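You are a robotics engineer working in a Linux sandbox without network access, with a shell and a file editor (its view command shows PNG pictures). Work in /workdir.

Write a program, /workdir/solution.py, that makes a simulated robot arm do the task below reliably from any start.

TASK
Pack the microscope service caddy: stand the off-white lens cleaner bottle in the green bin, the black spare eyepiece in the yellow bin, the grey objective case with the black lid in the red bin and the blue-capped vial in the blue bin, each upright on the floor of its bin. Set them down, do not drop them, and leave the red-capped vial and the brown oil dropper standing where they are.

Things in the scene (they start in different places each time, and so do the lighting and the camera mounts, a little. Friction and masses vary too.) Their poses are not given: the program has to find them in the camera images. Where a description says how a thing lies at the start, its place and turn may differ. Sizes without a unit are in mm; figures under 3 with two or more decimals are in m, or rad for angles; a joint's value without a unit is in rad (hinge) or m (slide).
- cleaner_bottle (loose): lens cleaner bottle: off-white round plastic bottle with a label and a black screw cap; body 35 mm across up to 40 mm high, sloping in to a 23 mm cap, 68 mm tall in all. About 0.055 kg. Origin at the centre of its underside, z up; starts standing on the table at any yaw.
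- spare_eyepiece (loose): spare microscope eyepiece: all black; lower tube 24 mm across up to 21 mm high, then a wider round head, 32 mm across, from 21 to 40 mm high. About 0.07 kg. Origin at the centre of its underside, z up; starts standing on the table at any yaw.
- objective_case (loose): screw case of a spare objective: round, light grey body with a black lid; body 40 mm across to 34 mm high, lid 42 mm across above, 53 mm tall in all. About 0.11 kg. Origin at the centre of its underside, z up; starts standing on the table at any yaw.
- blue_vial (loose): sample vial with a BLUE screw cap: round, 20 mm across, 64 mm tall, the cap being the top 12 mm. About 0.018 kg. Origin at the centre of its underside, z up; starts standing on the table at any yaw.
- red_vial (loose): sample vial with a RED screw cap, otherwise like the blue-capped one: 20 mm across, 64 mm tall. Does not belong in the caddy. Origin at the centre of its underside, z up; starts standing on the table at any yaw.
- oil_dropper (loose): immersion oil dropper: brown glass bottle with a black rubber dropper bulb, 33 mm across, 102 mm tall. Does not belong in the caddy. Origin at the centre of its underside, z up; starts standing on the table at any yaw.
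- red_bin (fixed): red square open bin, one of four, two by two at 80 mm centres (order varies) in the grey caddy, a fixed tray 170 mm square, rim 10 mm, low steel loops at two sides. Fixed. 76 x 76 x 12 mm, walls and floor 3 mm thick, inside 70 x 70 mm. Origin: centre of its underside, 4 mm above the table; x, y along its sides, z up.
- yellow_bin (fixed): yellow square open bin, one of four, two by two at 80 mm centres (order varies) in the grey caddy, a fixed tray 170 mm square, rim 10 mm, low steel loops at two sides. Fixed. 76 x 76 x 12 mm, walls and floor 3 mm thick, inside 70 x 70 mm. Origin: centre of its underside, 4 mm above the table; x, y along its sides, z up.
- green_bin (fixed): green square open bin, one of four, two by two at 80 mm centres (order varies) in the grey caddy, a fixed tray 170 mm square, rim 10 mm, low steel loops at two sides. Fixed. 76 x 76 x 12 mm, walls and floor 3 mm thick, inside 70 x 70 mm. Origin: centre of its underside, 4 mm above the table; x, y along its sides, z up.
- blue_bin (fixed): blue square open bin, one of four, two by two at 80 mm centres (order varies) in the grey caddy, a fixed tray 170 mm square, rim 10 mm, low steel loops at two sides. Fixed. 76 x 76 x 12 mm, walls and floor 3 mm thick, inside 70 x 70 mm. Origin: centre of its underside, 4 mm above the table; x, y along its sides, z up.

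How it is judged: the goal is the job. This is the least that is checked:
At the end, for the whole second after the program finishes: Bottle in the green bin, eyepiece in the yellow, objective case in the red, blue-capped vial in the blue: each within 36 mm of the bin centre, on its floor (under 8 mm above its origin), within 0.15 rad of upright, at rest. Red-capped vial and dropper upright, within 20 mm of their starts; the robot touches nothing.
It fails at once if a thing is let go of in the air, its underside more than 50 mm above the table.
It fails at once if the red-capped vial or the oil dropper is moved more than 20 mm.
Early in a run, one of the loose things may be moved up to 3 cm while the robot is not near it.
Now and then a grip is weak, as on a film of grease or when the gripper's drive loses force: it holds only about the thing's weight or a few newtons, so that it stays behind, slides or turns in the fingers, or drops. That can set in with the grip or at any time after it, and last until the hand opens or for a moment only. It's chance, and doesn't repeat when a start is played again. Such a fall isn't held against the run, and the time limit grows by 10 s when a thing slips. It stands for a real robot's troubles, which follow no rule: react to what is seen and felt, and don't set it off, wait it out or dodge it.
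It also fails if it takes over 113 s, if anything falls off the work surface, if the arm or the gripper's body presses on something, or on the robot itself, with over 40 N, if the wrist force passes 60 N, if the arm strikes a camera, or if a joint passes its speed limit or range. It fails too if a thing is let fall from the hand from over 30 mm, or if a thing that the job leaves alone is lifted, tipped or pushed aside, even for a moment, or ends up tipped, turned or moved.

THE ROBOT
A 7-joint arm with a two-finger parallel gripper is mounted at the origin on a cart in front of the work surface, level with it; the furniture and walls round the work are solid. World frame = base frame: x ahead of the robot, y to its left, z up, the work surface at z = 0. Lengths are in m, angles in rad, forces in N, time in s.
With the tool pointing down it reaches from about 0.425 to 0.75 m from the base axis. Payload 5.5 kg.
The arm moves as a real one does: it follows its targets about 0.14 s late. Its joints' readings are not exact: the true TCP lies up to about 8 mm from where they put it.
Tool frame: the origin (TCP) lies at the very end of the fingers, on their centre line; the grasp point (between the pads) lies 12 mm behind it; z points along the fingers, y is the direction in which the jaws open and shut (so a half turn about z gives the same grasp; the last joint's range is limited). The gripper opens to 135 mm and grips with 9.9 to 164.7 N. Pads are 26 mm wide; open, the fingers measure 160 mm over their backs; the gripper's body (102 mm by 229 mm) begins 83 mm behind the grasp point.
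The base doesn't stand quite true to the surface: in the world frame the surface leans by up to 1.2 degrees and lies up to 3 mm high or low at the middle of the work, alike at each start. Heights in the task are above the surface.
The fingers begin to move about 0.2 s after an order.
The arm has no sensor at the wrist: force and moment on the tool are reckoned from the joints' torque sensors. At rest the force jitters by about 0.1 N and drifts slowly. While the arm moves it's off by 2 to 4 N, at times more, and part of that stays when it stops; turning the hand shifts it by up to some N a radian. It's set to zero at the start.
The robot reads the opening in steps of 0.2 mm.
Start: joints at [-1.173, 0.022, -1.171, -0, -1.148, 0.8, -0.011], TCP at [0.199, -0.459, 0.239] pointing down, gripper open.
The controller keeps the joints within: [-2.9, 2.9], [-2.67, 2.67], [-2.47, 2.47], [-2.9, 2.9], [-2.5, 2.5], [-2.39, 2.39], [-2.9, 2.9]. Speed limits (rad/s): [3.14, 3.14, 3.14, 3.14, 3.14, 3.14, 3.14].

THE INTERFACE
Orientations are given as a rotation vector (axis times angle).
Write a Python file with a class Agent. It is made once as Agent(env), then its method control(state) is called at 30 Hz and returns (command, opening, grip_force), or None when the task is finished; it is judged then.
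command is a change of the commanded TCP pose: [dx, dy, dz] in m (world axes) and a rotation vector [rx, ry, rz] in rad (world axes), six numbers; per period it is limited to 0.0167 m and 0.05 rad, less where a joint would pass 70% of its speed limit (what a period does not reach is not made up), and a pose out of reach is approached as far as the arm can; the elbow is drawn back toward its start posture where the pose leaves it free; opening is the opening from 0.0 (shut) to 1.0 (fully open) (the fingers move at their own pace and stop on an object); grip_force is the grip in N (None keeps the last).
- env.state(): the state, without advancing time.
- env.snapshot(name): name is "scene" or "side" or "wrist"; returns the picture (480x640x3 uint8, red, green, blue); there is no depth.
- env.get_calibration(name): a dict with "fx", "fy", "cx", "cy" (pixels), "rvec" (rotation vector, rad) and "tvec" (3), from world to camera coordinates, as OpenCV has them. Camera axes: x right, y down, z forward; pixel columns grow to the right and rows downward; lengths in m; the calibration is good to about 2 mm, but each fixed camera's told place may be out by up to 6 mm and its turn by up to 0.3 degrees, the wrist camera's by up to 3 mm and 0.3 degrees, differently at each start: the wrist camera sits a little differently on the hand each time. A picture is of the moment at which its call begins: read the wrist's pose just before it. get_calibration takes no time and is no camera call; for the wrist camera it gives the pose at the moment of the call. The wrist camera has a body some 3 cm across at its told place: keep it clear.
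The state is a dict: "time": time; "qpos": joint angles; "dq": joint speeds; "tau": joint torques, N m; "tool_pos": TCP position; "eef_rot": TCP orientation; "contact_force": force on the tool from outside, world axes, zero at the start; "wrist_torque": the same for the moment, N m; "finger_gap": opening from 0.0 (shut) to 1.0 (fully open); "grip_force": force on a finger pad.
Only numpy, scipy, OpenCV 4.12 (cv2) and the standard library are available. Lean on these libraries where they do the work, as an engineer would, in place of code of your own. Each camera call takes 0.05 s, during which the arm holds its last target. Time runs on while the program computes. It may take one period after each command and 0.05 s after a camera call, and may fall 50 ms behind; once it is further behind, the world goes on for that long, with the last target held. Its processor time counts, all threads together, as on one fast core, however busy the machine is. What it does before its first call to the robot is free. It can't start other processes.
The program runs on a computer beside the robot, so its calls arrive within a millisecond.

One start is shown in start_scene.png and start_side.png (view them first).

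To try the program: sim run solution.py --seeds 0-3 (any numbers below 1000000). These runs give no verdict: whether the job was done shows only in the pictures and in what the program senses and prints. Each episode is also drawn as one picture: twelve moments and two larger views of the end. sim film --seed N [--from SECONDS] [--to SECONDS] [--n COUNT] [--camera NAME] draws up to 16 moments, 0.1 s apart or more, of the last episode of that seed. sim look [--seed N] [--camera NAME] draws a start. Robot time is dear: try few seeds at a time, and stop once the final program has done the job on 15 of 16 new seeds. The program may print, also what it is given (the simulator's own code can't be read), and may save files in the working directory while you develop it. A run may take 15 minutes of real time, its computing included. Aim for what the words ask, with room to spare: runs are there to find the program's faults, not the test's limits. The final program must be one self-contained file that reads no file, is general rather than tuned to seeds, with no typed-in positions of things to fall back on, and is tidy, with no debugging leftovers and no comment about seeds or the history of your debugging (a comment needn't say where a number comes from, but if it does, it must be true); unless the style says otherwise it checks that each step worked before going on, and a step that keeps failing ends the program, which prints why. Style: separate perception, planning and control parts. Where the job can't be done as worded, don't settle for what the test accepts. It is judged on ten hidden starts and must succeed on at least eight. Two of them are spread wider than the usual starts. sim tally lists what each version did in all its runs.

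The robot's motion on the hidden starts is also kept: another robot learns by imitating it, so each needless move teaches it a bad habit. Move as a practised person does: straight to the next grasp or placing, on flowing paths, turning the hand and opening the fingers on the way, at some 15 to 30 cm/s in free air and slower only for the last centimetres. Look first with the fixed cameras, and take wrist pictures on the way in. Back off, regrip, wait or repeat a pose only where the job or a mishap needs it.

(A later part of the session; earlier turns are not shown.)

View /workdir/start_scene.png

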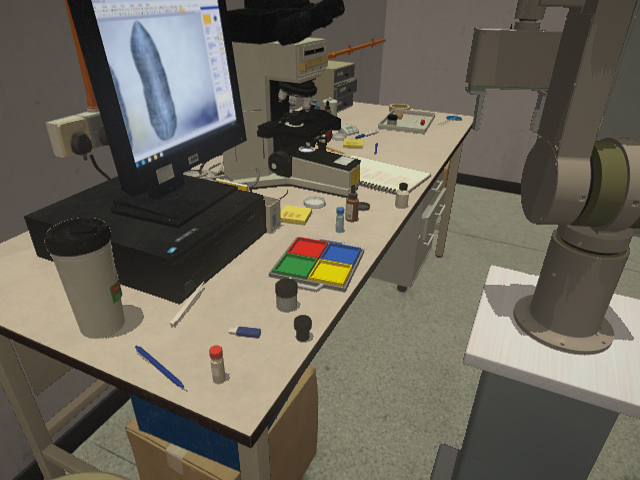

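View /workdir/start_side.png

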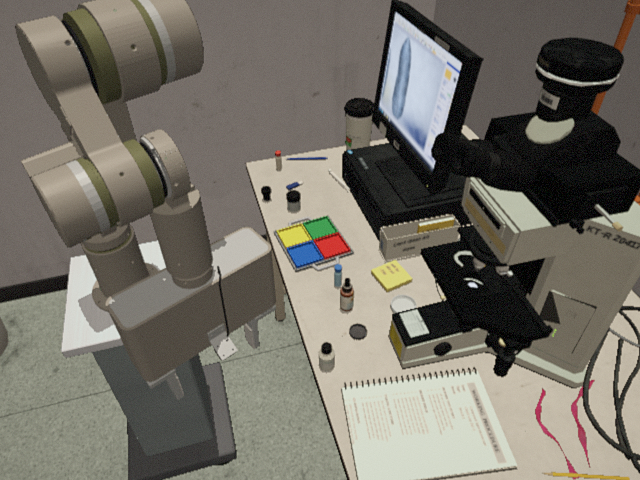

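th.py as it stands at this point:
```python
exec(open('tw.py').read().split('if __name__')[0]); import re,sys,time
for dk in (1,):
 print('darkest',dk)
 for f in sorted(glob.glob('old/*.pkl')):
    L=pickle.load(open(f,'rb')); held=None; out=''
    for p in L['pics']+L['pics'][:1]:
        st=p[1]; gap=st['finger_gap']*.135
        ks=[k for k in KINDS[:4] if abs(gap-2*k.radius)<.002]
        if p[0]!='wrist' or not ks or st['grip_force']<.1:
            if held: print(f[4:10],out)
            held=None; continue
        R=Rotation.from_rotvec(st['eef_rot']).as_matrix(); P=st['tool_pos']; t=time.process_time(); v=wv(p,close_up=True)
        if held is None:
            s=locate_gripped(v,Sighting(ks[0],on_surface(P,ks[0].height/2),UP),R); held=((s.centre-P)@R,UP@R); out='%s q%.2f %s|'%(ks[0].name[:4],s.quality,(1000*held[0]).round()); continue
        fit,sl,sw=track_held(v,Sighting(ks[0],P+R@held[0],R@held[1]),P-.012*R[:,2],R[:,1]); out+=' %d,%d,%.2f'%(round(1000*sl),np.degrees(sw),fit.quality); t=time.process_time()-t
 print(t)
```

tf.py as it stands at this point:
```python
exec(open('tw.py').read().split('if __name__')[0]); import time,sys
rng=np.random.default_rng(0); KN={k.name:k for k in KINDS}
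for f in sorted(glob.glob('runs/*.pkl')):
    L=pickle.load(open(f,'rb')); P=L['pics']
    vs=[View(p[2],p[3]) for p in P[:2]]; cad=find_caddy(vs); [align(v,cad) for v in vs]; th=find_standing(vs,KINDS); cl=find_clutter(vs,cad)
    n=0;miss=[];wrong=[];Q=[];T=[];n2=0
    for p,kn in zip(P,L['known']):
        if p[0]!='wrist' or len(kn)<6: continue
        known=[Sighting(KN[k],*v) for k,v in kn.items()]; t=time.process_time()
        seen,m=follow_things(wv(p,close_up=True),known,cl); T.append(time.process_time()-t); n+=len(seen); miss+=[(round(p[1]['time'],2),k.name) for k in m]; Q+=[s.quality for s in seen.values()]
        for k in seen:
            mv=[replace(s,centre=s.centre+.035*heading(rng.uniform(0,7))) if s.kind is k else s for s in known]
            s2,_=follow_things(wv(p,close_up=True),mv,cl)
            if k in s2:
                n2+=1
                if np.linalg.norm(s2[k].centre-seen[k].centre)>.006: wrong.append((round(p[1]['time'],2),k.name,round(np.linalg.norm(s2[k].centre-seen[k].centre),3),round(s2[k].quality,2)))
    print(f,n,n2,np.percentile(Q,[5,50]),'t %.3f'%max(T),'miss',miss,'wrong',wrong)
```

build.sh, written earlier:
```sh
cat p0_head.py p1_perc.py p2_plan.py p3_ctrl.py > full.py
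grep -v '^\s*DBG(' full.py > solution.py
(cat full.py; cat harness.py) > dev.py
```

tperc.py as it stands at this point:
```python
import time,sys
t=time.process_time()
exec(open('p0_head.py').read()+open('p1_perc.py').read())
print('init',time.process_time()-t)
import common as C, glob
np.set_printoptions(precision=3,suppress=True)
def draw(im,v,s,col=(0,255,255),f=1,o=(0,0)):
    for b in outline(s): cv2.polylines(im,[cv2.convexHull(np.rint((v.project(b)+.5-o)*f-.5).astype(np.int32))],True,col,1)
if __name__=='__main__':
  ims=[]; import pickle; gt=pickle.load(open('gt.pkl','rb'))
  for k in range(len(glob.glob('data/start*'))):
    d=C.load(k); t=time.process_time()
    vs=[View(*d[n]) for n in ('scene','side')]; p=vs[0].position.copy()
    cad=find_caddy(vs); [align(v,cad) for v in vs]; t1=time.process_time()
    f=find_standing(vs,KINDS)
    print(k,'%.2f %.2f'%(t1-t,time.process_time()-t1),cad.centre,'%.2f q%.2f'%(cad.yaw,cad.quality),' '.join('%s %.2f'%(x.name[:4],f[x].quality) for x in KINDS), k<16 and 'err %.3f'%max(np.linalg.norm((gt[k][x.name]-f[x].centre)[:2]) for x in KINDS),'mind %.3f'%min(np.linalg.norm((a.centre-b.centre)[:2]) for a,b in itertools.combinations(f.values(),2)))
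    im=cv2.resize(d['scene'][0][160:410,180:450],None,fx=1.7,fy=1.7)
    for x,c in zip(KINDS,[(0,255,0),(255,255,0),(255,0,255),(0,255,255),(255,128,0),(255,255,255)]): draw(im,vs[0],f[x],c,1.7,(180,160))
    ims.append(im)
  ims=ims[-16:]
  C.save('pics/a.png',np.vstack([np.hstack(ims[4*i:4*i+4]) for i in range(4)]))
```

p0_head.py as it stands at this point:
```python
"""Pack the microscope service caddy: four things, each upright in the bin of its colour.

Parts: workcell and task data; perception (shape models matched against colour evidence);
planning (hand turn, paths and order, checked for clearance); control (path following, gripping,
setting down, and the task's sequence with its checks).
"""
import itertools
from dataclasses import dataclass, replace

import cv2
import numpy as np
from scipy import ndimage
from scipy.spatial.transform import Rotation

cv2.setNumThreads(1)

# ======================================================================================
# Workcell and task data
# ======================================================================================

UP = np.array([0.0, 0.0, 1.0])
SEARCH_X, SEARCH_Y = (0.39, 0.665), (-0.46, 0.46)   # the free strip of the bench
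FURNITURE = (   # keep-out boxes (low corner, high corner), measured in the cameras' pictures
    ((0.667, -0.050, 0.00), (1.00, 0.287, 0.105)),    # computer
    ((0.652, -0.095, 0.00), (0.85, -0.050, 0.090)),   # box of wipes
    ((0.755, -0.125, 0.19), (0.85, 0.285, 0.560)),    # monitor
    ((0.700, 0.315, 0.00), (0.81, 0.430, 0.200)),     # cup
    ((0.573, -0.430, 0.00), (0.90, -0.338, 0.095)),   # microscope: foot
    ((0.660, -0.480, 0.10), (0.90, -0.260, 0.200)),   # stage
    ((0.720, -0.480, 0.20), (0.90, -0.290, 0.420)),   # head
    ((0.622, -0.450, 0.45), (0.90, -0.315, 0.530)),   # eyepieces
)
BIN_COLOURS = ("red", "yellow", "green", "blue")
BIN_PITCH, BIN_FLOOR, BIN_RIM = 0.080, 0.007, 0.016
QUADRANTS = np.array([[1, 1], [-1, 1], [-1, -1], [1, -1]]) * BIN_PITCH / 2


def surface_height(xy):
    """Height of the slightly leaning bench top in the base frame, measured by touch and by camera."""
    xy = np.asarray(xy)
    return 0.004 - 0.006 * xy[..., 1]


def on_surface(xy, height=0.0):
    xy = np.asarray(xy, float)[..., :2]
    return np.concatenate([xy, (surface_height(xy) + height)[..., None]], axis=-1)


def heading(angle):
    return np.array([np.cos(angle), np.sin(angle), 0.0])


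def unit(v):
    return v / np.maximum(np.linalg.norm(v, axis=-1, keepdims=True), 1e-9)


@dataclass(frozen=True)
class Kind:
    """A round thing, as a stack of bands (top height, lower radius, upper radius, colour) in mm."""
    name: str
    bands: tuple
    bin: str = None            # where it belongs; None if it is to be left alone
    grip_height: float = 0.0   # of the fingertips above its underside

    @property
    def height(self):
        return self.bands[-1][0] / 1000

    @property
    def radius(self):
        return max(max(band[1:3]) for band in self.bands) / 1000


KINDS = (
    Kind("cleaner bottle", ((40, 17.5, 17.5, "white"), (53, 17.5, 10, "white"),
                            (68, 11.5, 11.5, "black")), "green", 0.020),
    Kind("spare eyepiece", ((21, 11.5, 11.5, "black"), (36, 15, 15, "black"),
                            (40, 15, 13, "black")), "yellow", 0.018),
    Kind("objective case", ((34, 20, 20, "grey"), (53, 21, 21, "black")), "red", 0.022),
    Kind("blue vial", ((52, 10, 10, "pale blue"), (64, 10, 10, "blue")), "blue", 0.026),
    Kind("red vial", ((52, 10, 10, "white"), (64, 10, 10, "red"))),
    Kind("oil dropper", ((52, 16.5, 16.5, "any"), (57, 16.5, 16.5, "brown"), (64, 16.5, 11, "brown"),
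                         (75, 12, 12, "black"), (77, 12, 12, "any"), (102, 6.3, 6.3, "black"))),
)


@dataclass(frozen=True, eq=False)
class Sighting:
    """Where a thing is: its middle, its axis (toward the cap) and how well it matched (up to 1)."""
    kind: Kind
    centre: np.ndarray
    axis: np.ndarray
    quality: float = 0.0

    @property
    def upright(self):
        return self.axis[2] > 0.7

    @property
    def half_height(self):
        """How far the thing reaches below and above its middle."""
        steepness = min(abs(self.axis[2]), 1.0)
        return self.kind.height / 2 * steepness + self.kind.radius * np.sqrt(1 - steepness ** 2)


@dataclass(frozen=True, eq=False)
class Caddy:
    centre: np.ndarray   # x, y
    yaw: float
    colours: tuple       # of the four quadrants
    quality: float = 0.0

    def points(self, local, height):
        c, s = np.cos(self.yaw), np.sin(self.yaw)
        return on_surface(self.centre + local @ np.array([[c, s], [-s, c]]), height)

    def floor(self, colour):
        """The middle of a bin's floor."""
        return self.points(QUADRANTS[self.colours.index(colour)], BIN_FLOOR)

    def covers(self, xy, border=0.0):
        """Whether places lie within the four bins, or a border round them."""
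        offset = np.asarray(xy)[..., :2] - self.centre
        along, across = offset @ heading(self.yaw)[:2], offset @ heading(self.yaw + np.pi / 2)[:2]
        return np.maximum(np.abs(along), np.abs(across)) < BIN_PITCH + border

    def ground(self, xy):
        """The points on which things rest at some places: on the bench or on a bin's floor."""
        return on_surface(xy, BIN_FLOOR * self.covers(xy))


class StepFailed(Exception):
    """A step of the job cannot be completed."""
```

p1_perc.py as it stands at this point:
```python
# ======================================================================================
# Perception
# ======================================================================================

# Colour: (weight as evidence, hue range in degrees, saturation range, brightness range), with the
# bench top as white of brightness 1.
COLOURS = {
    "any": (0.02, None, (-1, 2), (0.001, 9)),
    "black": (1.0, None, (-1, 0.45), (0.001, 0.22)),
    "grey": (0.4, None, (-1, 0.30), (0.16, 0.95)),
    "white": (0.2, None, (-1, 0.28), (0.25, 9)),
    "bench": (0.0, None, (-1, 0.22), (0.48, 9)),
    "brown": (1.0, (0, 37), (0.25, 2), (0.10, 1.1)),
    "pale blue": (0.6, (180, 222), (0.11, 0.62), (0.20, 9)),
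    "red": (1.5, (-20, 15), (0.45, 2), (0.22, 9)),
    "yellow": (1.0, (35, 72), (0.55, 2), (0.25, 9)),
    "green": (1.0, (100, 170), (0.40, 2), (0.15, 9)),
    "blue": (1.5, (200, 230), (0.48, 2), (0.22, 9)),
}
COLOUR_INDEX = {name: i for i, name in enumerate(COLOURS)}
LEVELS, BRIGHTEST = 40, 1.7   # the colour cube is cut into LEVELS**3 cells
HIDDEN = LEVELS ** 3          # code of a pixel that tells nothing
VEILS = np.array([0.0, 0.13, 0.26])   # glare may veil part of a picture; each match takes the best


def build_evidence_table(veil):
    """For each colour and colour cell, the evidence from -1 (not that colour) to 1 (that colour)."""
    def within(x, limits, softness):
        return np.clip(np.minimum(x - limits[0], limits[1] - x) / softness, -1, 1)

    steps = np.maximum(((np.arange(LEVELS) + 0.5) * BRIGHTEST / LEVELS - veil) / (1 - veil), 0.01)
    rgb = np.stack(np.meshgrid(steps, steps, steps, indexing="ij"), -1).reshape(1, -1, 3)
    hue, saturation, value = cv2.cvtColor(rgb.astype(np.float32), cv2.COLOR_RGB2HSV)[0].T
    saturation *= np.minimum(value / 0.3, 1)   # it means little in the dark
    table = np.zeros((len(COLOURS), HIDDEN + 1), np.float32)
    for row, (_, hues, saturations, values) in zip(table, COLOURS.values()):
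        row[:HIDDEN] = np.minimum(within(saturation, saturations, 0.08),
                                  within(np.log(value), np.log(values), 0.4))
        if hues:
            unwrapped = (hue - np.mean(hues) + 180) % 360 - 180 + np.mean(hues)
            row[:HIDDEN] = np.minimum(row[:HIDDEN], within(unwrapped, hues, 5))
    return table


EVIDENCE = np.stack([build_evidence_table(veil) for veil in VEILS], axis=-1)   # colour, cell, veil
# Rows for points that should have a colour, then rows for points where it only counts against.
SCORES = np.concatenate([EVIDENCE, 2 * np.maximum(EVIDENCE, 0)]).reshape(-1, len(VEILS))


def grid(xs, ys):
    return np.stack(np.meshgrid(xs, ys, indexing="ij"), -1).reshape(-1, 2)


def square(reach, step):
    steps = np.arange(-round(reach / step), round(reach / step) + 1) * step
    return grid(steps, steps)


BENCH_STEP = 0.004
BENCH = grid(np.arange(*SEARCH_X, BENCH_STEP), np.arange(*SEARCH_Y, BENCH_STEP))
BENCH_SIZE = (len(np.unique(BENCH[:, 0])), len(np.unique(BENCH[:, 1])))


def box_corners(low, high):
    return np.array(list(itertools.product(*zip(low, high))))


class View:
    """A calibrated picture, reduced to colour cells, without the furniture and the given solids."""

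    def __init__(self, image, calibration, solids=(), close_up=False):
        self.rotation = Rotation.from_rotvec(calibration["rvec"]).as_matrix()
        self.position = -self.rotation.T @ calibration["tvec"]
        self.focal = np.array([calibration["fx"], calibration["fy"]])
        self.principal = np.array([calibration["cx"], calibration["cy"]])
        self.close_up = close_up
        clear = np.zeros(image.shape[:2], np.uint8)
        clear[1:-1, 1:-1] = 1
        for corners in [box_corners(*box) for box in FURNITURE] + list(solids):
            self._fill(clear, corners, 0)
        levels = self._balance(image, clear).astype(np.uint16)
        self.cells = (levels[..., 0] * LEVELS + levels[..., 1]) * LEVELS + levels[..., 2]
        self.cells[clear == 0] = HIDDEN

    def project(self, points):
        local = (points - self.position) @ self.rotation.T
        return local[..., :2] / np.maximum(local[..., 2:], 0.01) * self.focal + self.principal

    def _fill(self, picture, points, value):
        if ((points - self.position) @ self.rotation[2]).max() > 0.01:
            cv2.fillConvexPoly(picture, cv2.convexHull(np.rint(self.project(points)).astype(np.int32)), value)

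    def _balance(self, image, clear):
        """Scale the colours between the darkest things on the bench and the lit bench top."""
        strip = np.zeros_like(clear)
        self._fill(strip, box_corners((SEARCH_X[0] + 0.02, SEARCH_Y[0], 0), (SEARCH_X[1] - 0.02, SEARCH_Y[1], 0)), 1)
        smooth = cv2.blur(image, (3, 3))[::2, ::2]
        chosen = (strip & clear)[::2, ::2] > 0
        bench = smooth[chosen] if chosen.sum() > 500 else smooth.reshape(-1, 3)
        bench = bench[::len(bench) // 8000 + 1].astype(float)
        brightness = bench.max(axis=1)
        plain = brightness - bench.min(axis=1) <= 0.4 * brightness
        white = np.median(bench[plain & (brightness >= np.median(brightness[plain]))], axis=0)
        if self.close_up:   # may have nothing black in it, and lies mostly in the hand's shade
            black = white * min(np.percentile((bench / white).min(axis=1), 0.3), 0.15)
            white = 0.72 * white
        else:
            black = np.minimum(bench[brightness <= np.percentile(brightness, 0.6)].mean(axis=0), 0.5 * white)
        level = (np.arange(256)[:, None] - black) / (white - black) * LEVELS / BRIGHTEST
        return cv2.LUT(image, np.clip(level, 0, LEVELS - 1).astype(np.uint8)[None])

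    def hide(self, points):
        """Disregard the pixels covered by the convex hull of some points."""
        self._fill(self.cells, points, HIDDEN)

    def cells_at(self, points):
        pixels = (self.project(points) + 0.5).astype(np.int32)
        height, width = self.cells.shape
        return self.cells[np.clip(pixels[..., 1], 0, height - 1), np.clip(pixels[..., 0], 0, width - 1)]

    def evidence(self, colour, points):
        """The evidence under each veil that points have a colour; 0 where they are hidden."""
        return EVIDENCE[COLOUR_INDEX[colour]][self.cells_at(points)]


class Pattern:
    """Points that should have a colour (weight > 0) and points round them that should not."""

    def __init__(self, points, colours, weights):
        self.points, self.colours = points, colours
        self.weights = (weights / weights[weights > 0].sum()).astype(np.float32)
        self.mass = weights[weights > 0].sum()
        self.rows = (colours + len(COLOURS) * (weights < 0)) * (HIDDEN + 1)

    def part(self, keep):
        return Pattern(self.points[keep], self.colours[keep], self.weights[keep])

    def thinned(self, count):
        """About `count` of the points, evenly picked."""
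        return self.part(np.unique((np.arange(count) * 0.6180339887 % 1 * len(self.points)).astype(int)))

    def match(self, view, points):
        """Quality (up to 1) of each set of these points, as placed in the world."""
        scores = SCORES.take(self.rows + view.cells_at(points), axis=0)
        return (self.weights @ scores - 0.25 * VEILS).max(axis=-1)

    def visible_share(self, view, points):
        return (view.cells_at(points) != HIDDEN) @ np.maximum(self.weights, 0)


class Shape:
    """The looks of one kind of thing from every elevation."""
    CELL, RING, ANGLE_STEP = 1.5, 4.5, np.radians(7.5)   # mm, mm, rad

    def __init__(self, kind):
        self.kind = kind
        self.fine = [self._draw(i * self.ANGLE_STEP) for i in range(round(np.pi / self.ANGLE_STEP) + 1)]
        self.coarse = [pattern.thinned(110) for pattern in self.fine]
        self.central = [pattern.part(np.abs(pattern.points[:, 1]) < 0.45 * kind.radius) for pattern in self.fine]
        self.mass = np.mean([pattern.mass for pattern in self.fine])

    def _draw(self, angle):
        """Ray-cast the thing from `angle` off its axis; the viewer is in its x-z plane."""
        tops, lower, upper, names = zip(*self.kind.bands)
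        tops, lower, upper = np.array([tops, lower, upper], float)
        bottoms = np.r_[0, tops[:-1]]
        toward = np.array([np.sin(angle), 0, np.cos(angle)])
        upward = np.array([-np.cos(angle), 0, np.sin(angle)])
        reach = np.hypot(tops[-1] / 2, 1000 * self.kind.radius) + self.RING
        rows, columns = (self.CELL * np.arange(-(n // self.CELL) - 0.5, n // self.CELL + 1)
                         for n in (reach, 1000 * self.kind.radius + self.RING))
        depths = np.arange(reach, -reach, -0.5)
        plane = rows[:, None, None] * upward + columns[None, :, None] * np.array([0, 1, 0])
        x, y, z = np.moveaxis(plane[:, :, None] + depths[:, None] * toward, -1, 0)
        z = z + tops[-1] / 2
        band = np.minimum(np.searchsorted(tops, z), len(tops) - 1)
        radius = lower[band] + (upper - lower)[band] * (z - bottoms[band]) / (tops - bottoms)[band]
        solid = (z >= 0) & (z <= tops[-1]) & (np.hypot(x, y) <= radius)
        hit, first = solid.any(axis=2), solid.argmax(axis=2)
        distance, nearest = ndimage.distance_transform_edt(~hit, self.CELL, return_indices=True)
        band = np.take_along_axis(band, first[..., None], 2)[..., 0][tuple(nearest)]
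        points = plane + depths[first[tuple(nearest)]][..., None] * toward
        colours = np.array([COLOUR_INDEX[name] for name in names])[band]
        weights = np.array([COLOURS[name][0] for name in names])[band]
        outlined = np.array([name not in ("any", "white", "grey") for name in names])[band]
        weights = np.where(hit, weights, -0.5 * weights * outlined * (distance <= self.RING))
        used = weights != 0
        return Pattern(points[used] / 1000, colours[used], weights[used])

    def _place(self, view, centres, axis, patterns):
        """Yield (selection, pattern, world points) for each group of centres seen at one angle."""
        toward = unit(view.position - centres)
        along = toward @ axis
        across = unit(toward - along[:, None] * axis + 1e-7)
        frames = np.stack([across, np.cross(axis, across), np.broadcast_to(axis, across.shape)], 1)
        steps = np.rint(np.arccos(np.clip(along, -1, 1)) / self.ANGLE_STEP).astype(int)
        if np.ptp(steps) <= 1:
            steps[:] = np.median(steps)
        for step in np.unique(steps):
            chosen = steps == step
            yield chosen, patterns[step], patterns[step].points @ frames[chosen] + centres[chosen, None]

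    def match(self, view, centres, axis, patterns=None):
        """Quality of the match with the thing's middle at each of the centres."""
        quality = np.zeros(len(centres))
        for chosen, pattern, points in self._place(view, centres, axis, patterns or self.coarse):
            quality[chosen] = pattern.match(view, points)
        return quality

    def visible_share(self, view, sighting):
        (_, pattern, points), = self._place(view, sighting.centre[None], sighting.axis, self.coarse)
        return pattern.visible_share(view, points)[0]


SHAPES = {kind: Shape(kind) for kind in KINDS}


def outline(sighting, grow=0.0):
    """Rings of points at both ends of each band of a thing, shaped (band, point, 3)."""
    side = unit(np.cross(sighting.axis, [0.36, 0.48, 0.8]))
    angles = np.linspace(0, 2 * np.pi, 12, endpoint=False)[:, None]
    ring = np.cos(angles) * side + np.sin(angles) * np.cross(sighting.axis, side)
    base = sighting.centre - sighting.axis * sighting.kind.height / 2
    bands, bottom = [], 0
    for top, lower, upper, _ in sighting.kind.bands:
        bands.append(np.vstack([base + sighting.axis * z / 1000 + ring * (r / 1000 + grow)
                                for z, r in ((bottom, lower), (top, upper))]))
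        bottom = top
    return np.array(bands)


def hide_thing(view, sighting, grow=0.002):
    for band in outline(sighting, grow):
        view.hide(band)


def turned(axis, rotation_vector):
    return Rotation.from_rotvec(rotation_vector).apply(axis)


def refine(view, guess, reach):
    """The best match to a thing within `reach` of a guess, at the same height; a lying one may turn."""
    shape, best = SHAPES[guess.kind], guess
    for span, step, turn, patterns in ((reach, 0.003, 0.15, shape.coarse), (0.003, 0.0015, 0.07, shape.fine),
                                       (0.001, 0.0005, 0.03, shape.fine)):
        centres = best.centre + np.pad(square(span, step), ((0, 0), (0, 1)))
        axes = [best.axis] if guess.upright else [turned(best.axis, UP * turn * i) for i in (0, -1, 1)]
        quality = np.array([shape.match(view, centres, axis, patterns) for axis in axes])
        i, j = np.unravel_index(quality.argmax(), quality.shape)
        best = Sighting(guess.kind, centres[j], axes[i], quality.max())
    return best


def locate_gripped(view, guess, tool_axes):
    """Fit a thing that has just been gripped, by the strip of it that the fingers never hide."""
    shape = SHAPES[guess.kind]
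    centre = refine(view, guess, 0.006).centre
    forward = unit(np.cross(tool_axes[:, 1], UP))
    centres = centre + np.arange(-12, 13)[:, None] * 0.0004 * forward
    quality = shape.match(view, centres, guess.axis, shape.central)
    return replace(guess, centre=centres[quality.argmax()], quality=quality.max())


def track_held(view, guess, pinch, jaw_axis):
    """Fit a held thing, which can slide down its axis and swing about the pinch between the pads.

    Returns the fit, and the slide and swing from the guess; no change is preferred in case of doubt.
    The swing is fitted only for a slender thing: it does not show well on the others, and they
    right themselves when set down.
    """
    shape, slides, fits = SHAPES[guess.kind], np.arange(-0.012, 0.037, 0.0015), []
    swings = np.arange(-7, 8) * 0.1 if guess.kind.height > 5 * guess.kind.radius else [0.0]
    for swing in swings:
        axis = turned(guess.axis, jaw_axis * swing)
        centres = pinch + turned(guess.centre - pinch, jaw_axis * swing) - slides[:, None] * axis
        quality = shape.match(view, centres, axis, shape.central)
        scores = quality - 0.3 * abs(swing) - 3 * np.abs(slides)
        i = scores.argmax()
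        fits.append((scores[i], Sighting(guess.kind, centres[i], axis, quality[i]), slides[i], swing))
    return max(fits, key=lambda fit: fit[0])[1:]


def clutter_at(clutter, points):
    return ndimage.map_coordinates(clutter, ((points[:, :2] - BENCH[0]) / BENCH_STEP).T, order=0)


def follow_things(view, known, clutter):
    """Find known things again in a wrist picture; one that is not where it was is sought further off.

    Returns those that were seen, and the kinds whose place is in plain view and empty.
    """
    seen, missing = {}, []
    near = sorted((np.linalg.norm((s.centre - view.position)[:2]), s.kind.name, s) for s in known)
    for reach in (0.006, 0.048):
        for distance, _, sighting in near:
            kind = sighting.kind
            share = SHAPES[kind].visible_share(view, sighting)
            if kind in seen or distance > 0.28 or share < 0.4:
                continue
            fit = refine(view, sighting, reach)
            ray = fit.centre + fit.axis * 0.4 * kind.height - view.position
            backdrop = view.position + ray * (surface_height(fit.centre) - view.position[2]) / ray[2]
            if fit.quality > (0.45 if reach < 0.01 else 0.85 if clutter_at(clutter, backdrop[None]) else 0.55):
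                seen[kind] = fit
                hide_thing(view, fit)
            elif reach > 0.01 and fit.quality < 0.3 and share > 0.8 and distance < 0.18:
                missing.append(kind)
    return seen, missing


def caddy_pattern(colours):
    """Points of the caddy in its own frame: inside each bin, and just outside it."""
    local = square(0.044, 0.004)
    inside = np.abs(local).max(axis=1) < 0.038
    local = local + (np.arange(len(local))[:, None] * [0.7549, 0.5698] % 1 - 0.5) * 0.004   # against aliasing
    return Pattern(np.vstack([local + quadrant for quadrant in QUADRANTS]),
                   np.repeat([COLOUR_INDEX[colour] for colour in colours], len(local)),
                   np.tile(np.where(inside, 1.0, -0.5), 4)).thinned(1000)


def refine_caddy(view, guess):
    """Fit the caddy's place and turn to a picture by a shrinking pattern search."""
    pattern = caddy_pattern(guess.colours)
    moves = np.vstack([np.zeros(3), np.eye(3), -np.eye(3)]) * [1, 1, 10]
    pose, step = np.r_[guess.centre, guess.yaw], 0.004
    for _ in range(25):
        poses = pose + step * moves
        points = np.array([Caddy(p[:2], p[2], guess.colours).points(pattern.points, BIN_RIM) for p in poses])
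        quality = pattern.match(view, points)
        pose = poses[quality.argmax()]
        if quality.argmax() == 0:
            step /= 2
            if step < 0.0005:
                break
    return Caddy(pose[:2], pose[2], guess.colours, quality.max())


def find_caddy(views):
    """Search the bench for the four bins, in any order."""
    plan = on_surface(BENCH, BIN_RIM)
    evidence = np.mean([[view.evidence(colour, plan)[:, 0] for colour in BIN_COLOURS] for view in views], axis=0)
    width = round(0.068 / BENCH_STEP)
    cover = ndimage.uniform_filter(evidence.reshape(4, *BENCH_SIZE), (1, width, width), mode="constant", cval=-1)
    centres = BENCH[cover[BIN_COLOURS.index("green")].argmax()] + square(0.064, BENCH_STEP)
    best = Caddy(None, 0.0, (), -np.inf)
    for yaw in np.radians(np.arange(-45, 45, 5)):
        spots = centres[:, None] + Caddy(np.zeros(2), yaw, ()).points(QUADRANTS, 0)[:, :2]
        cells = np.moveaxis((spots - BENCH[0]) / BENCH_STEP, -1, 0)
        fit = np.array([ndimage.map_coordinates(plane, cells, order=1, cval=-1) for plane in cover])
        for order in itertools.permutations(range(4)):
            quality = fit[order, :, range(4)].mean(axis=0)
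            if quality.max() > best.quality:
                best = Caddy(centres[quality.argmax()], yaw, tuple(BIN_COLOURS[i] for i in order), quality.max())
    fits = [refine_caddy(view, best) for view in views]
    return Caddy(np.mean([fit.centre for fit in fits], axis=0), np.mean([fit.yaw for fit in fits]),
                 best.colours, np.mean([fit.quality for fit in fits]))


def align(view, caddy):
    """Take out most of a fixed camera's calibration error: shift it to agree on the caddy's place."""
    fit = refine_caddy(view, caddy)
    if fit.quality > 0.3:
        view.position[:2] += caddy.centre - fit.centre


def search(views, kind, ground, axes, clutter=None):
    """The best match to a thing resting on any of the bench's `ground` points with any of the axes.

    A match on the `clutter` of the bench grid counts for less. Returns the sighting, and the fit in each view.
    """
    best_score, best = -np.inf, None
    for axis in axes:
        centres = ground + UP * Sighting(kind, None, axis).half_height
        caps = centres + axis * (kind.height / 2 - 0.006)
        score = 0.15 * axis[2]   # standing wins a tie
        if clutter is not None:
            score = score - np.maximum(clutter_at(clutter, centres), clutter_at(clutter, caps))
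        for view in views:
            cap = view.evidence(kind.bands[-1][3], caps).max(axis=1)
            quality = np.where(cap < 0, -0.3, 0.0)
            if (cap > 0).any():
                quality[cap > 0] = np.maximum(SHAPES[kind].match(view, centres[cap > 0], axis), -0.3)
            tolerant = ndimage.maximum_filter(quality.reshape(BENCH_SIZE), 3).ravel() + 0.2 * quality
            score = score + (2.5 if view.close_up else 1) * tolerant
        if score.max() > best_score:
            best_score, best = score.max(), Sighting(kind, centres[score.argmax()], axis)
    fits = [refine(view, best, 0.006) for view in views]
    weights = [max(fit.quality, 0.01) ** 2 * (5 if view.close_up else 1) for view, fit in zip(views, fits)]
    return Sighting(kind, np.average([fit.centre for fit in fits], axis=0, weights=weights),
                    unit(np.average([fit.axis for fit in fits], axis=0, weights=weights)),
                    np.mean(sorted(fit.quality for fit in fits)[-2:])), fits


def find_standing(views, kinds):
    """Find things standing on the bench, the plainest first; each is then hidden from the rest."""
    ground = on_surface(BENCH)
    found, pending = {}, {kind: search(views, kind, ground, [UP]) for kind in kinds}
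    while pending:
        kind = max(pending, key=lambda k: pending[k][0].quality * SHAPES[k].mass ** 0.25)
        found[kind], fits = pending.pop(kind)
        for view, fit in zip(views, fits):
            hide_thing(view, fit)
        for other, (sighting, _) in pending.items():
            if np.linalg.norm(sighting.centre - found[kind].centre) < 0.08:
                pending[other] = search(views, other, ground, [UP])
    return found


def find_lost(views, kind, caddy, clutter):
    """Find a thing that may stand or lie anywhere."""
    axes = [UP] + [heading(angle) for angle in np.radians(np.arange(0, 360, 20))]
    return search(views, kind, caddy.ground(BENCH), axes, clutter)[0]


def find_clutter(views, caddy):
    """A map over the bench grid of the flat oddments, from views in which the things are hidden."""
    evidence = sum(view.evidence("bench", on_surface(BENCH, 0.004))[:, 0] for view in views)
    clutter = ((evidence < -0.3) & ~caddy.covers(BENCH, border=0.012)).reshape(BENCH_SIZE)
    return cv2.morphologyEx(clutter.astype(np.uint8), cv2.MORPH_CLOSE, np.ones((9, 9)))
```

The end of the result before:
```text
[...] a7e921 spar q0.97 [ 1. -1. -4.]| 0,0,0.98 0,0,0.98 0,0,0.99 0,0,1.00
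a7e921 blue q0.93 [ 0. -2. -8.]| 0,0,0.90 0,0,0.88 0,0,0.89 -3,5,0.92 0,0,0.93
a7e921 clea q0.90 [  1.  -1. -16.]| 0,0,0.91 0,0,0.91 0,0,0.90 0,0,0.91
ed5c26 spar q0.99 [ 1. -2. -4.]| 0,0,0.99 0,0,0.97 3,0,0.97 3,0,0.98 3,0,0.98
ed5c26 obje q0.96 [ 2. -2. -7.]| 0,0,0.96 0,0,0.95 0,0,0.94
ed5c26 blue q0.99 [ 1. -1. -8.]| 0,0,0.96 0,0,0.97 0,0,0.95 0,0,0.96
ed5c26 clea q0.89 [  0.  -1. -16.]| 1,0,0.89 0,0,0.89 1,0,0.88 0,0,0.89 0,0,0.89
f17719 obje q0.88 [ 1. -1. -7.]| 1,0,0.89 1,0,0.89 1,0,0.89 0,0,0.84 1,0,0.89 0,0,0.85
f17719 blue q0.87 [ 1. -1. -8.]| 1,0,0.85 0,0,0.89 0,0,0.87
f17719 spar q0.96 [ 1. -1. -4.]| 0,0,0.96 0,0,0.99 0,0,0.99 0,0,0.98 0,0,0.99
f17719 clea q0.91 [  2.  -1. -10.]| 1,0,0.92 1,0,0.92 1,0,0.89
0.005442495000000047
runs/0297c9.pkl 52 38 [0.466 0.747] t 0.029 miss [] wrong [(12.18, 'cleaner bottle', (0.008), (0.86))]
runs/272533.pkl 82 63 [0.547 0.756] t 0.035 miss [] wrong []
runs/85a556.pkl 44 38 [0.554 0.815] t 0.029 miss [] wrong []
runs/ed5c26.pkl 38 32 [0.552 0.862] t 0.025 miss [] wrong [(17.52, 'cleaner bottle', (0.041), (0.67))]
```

```bash
cd /workdir; cat > tq.py <<'E'
exec(open('tperc.py').read().split("if __name__")[0]); import pickle
gt=pickle.load(open('gt.pkl','rb'))
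d=C.load(3); vs=[View(*d[n]) for n in ('scene','side')]; cad=find_caddy(vs); [align(v,cad) for v in vs]
k=KINDS[0]; print(gt[3][k.name],[refine(v,Sighting(k,gt[3][k.name]+.003*UP,UP),.006).quality for v in vs])
s,f=search(vs,k,on_surface(BENCH),[UP]); print(s.centre,[x.quality for x in f])
ims=[]
for v,n,(x,y) in zip(vs,('scene','side'),((290,150),(290,250))):
    im=d[n][0].copy(); im[v.cells==HIDDEN,0]=200; im=cv2.resize(im[y:y+110,x:x+140],None,fx=6,fy=6); draw(im,v,s,f=6,o=(x,y)); ims.append(im)
C.save('pics/a.png',np.hstack(ims))
E
python3 tq.py
```

View /workdir/pics/a.png

```text
init 2.130681322
[ 0.559 -0.249  0.037] [np.float64(0.4132038652896881), np.float64(0.6585419154167176)]
[0.487 0.201 0.037] [np.float64(0.7361559271812439), np.float64(0.5769023895263672)]
```

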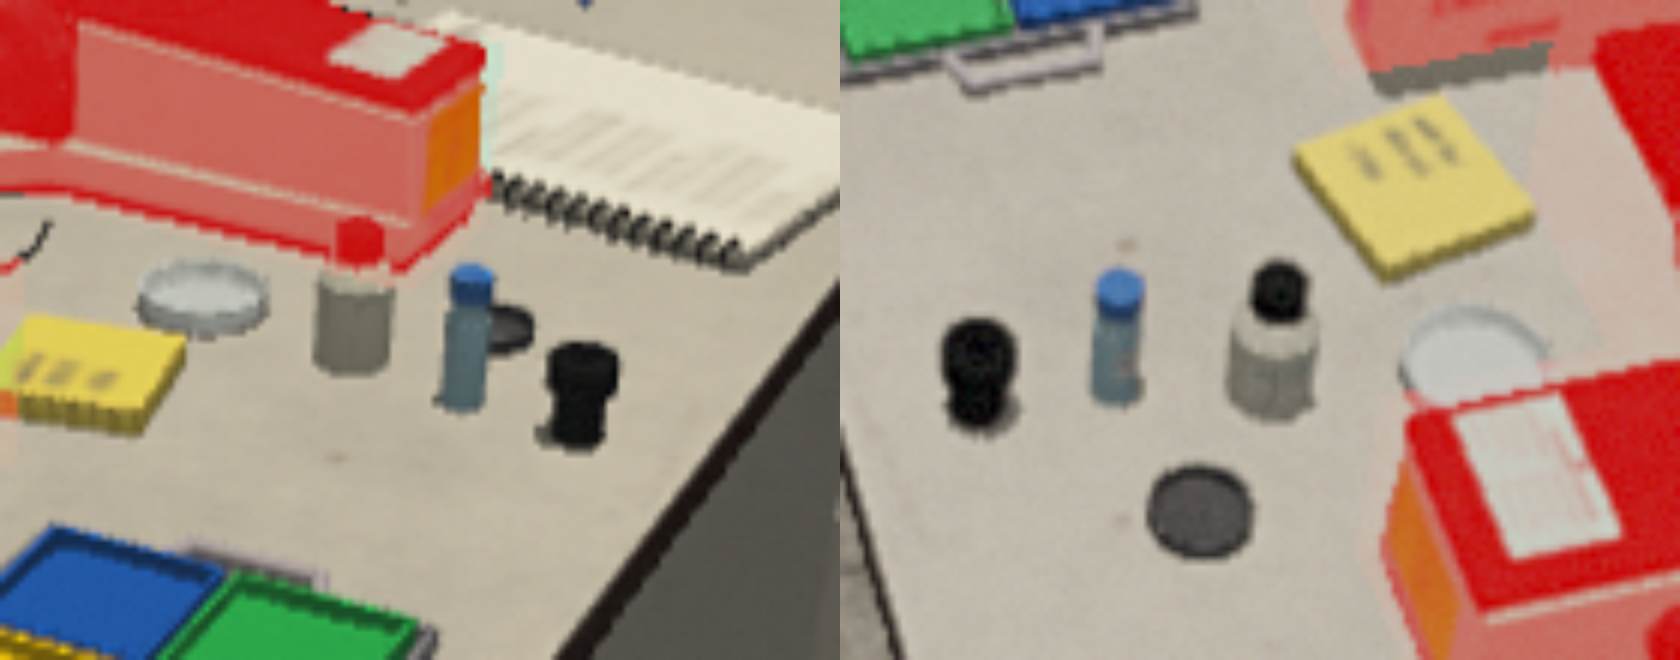

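```bash
cd /workdir; python3 - <<'E'
s=open('p0_head.py').read()
i=s.index('FURNITURE = ('); j=s.index('BIN_COLOURS =')
s=s[:i]+'''# The furniture as keep-out boxes (low corner, high corner), measured in the cameras' pictures.
DARK_FURNITURE = (
    ((0.667, -0.050, 0.000), (1.00, 0.287, 0.105)),    # computer
    ((0.755, -0.125, 0.190), (0.85, 0.285, 0.560)),    # monitor
    ((0.573, -0.430, 0.080), (0.90, -0.338, 0.095)),   # microscope: top of its foot
    ((0.660, -0.480, 0.100), (0.90, -0.260, 0.200)),   # stage
    ((0.622, -0.450, 0.450), (0.90, -0.315, 0.530)),   # eyepieces
)
FURNITURE = DARK_FURNITURE + (
    ((0.573, -0.430, 0.000), (0.90, -0.338, 0.080)),   # foot
    ((0.720, -0.480, 0.200), (0.90, -0.290, 0.450)),   # head
    ((0.652, -0.095, 0.000), (0.85, -0.050, 0.090)),   # box of wipes
    ((0.700, 0.315, 0.000), (0.81, 0.430, 0.200)),     # cup
)
'''+s[j:]
s=s.replace('(53, 17.5, 10, "white")','(53, 17.5, 10, "light")')
open('p0_head.py','w').write(s)
s=open('p1_perc.py').read()
s=s.replace("for box in FURNITURE]","for box in DARK_FURNITURE]").replace("without the furniture and","without the dark furniture and")
s=s.replace('''    "bench":''','''    "light": (0.6, None, (-1, 0.28), (0.30, 9)),
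    "bench":''').replace('("any", "white", "grey")','("any", "white", "light", "grey")').replace("mass ** 0.25","mass ** 0.5")
open('p1_perc.py','w').write(s)
E
sh build.sh; export OMP_NUM_THREADS=1; python3 tperc.py | cut -c1-150; python3 th.py | cut -c1-120 | grep clea; python3 tf.py | sed 's/np.float64//g'
cat > drop.py <<'E'

# development only: throw the first carried thing out of the hand to exercise the recovery
_B=Agent
class Agent(_B):
    def __init__(s,env):
        super().__init__(env); s.done=False; s.n=0
    def control(s,st):
        r=super().control(st)
        if r is not None and not s.done and s.held is not None and s.held.kind.name in NAMES:
            s.n+=1
            if s.n>DELAY and s.arm.position[2]<0.06:
                s.m=getattr(s,'m',0)+1
                if s.m==1: DBG('THROW')
                r=(r[0],(2*s.held.kind.radius+.012)/.135,r[2])
                if s.m>5: s.done=True
        return r
E
(cat dev.py; echo "NAMES=('blue vial','cleaner bottle'); DELAY=19"; cat drop.py) > devdrop.py; sim run devdrop.py --seeds 7-10 | tee out.txt
```

```text
init 1.664758357
0 0.05 0.14 [0.499 0.04 ] -0.19 q0.85 clea 0.82 spar 0.75 obje 0.74 blue 0.63 red  0.74 oil  0.60 err 0.005 mind 0.069
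1 0.05 0.11 [0.521 0.02 ] 0.17 q0.87 clea 0.55 spar 0.78 obje 0.74 blue 0.51 red  0.69 oil  0.63 err 0.004 mind 0.080
2 0.05 0.12 [0.522 0.062] -0.15 q0.87 clea 0.75 spar 0.75 obje 0.71 blue 0.58 red  0.69 oil  0.59 err 0.004 mind 0.067
3 0.05 0.12 [0.511 0.041] 0.04 q0.89 clea 0.74 spar 0.81 obje 0.82 blue 0.60 red  0.65 oil  0.63 err 0.004 mind 0.056
4 0.04 0.10 [ 0.51  -0.006] -0.16 q0.89 clea 0.77 spar 0.82 obje 0.81 blue 0.53 red  0.66 oil  0.62 err 0.003 mind 0.118
5 0.04 0.10 [0.515 0.107] -0.04 q0.86 clea 0.74 spar 0.78 obje 0.76 blue 0.60 red  0.65 oil  0.62 err 0.004 mind 0.086
6 0.04 0.12 [0.53  0.017] -0.08 q0.87 clea 0.65 spar 0.75 obje 0.72 blue 0.42 red  0.65 oil  0.63 err 0.004 mind 0.081
7 0.04 0.27 [ 0.489 -0.067] -0.11 q0.87 clea 0.61 spar 0.79 obje 0.81 blue 0.32 red  0.44 oil  0.40 err 0.007 mind 0.061
8 0.05 0.14 [ 0.526 -0.006] 0.12 q0.82 clea 0.81 spar 0.83 obje 0.71 blue 0.38 red  0.73 oil  0.61 err 0.003 mind 0.071
9 0.04 0.12 [0.508 0.037] -0.14 q0.88 clea 0.80 spar 0.80 obje 0.77 blue 0.68 red  0.71 oil  0.43 err 0.004 mind 0.068
10 0.05 0.13 [0.508 0.026] 0.12 q0.89 clea 0.81 spar 0.76 obje 0.77 blue 0.55 red  0.66 oil  0.59 err 0.004 mind 0.055
11 0.05 0.10 [0.531 0.012] -0.17 q0.89 clea 0.80 spar 0.80 obje 0.74 blue 0.61 red  0.79 oil  0.64 err 0.004 mind 0.120
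12 0.04 0.13 [ 0.523 -0.002] -0.12 q0.83 clea 0.73 spar 0.74 obje 0.75 blue 0.41 red  0.65 oil  0.54 err 0.004 mind 0.057
13 0.05 0.13 [0.525 0.059] 0.16 q0.88 clea 0.79 spar 0.79 obje 0.81 blue 0.59 red  0.70 oil  0.58 err 0.004 mind 0.077
14 0.04 0.13 [ 0.489 -0.005] -0.08 q0.88 clea 0.77 spar 0.75 obje 0.79 blue 0.48 red  0.64 oil  0.61 err 0.004 mind 0.066
15 0.05 0.14 [0.512 0.081] -0.19 q0.87 clea 0.73 spar 0.72 obje 0.76 blue 0.45 red  0.66 oil  0.57 err 0.005 mind 0.060
0297c9 clea q0.85 [  1.  -2. -16.]| 0,0,0.85 0,0,0.88 0,0,0.89 0,0,0.88 0,0,0.87 0,0,0.87
272533 clea q0.92 [  2.  -4. -16.]| 1,0,0.92 1,0,0.92 1,0,0.91 1,0,0.91 1,0,0.92
7248bd clea q0.87 [  1.  -1. -16.]| 0,0,0.90 0,0,0.90 0,0,0.91 0,0,0.91 0,0,0.92 0,0,0.92 0,0,0.90
85a556 clea q0.89 [  1.  -1. -16.]| 0,0,0.90 0,0,0.89 0,0,0.89 0,0,0.90 0,0,0.91
a7e921 clea q0.91 [  1.  -1. -16.]| 0,0,0.92 0,0,0.92 0,0,0.91 0,0,0.92
ed5c26 clea q0.90 [  1.  -1. -16.]| 0,0,0.90 0,0,0.91 0,0,0.88 0,0,0.91 0,0,0.91
f17719 clea q0.92 [  2.  -1. -10.]| 1,0,0.93 1,0,0.93 1,0,0.90
runs/0297c9.pkl 52 38 [0.46  0.742] t 0.024 miss [] wrong [(12.18, 'cleaner bottle', (0.009), (0.88))]
runs/272533.pkl 82 63 [0.547 0.748] t 0.033 miss [] wrong []
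runs/85a556.pkl 44 38 [0.554 0.83 ] t 0.032 miss [] wrong []
runs/ed5c26.pkl 38 32 [0.586 0.866] t 0.024 miss [] wrong [(17.52, 'cleaner bottle', (0.042), (0.68))]
seed 7: ran (29.84 s, 0.68 s of it while the program computed)
  peaks (forces smoothed over 0.04 s; joint_speed as a share of its limit): {'wrist_N': 22.67, 'joint_speed': 0.28}
  printed:
      2.90 s  blue vial: the grip is failing: 19 mm, 7.7 N
     10.23 s  spare eyepiece: the grip is failing: 31 mm, 6.6 N
     28.49 s  all four things stand in their bins
    log d583ee
seed 8: ran (30.95 s, 0.65 s of it while the program computed)
  peaks (forces smoothed over 0.04 s; joint_speed as a share of its limit): {'wrist_N': 18.73, 'joint_speed': 0.44}
  printed:
      3.58 s  cleaner bottle: the grip is failing: 35 mm, 0.0 N
     24.00 s  objective case: the grip is failing: 42 mm, 7.7 N
     29.60 s  all four things stand in their bins
    log b5597b
seed 9: ran (30.31 s, 0.49 s of it while the program computed)
  peaks (forces smoothed over 0.04 s; joint_speed as a share of its limit): {'wrist_N': 53.51, 'joint_speed': 0.36}
  printed:
     10.27 s  cleaner bottle: the grip is failing: 35 mm, 0.0 N
    log a1f9e6
     28.96 s  all four things stand in their bins
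    log a1f9e6
seed 10: ran (22.62 s, 0.83 s of it while the program computed)
  peaks (forces smoothed over 0.04 s; joint_speed as a share of its limit): {'wrist_N': 21.16, 'joint_speed': 0.35}
  printed:
      3.04 s  spare eyepiece: the grip is failing: 30 mm, 5.0 N
     19.03 s  blue vial: the grip is failing: 20 mm, 0.0 N
     19.38 s  blue vial: it has dropped
     20.85 s  stopping: there is no room for the fingers round the blue vial
    log e14dff
seed 7 drawn, picture: /workdir/pics/film_37_7.png
seed 8 drawn, picture: /workdir/pics/film_37_8.png
seed 9 drawn, picture: /workdir/pics/film_37_9.png
seed 10 drawn, picture: /workdir/pics/film_37_10.png
4 run
```

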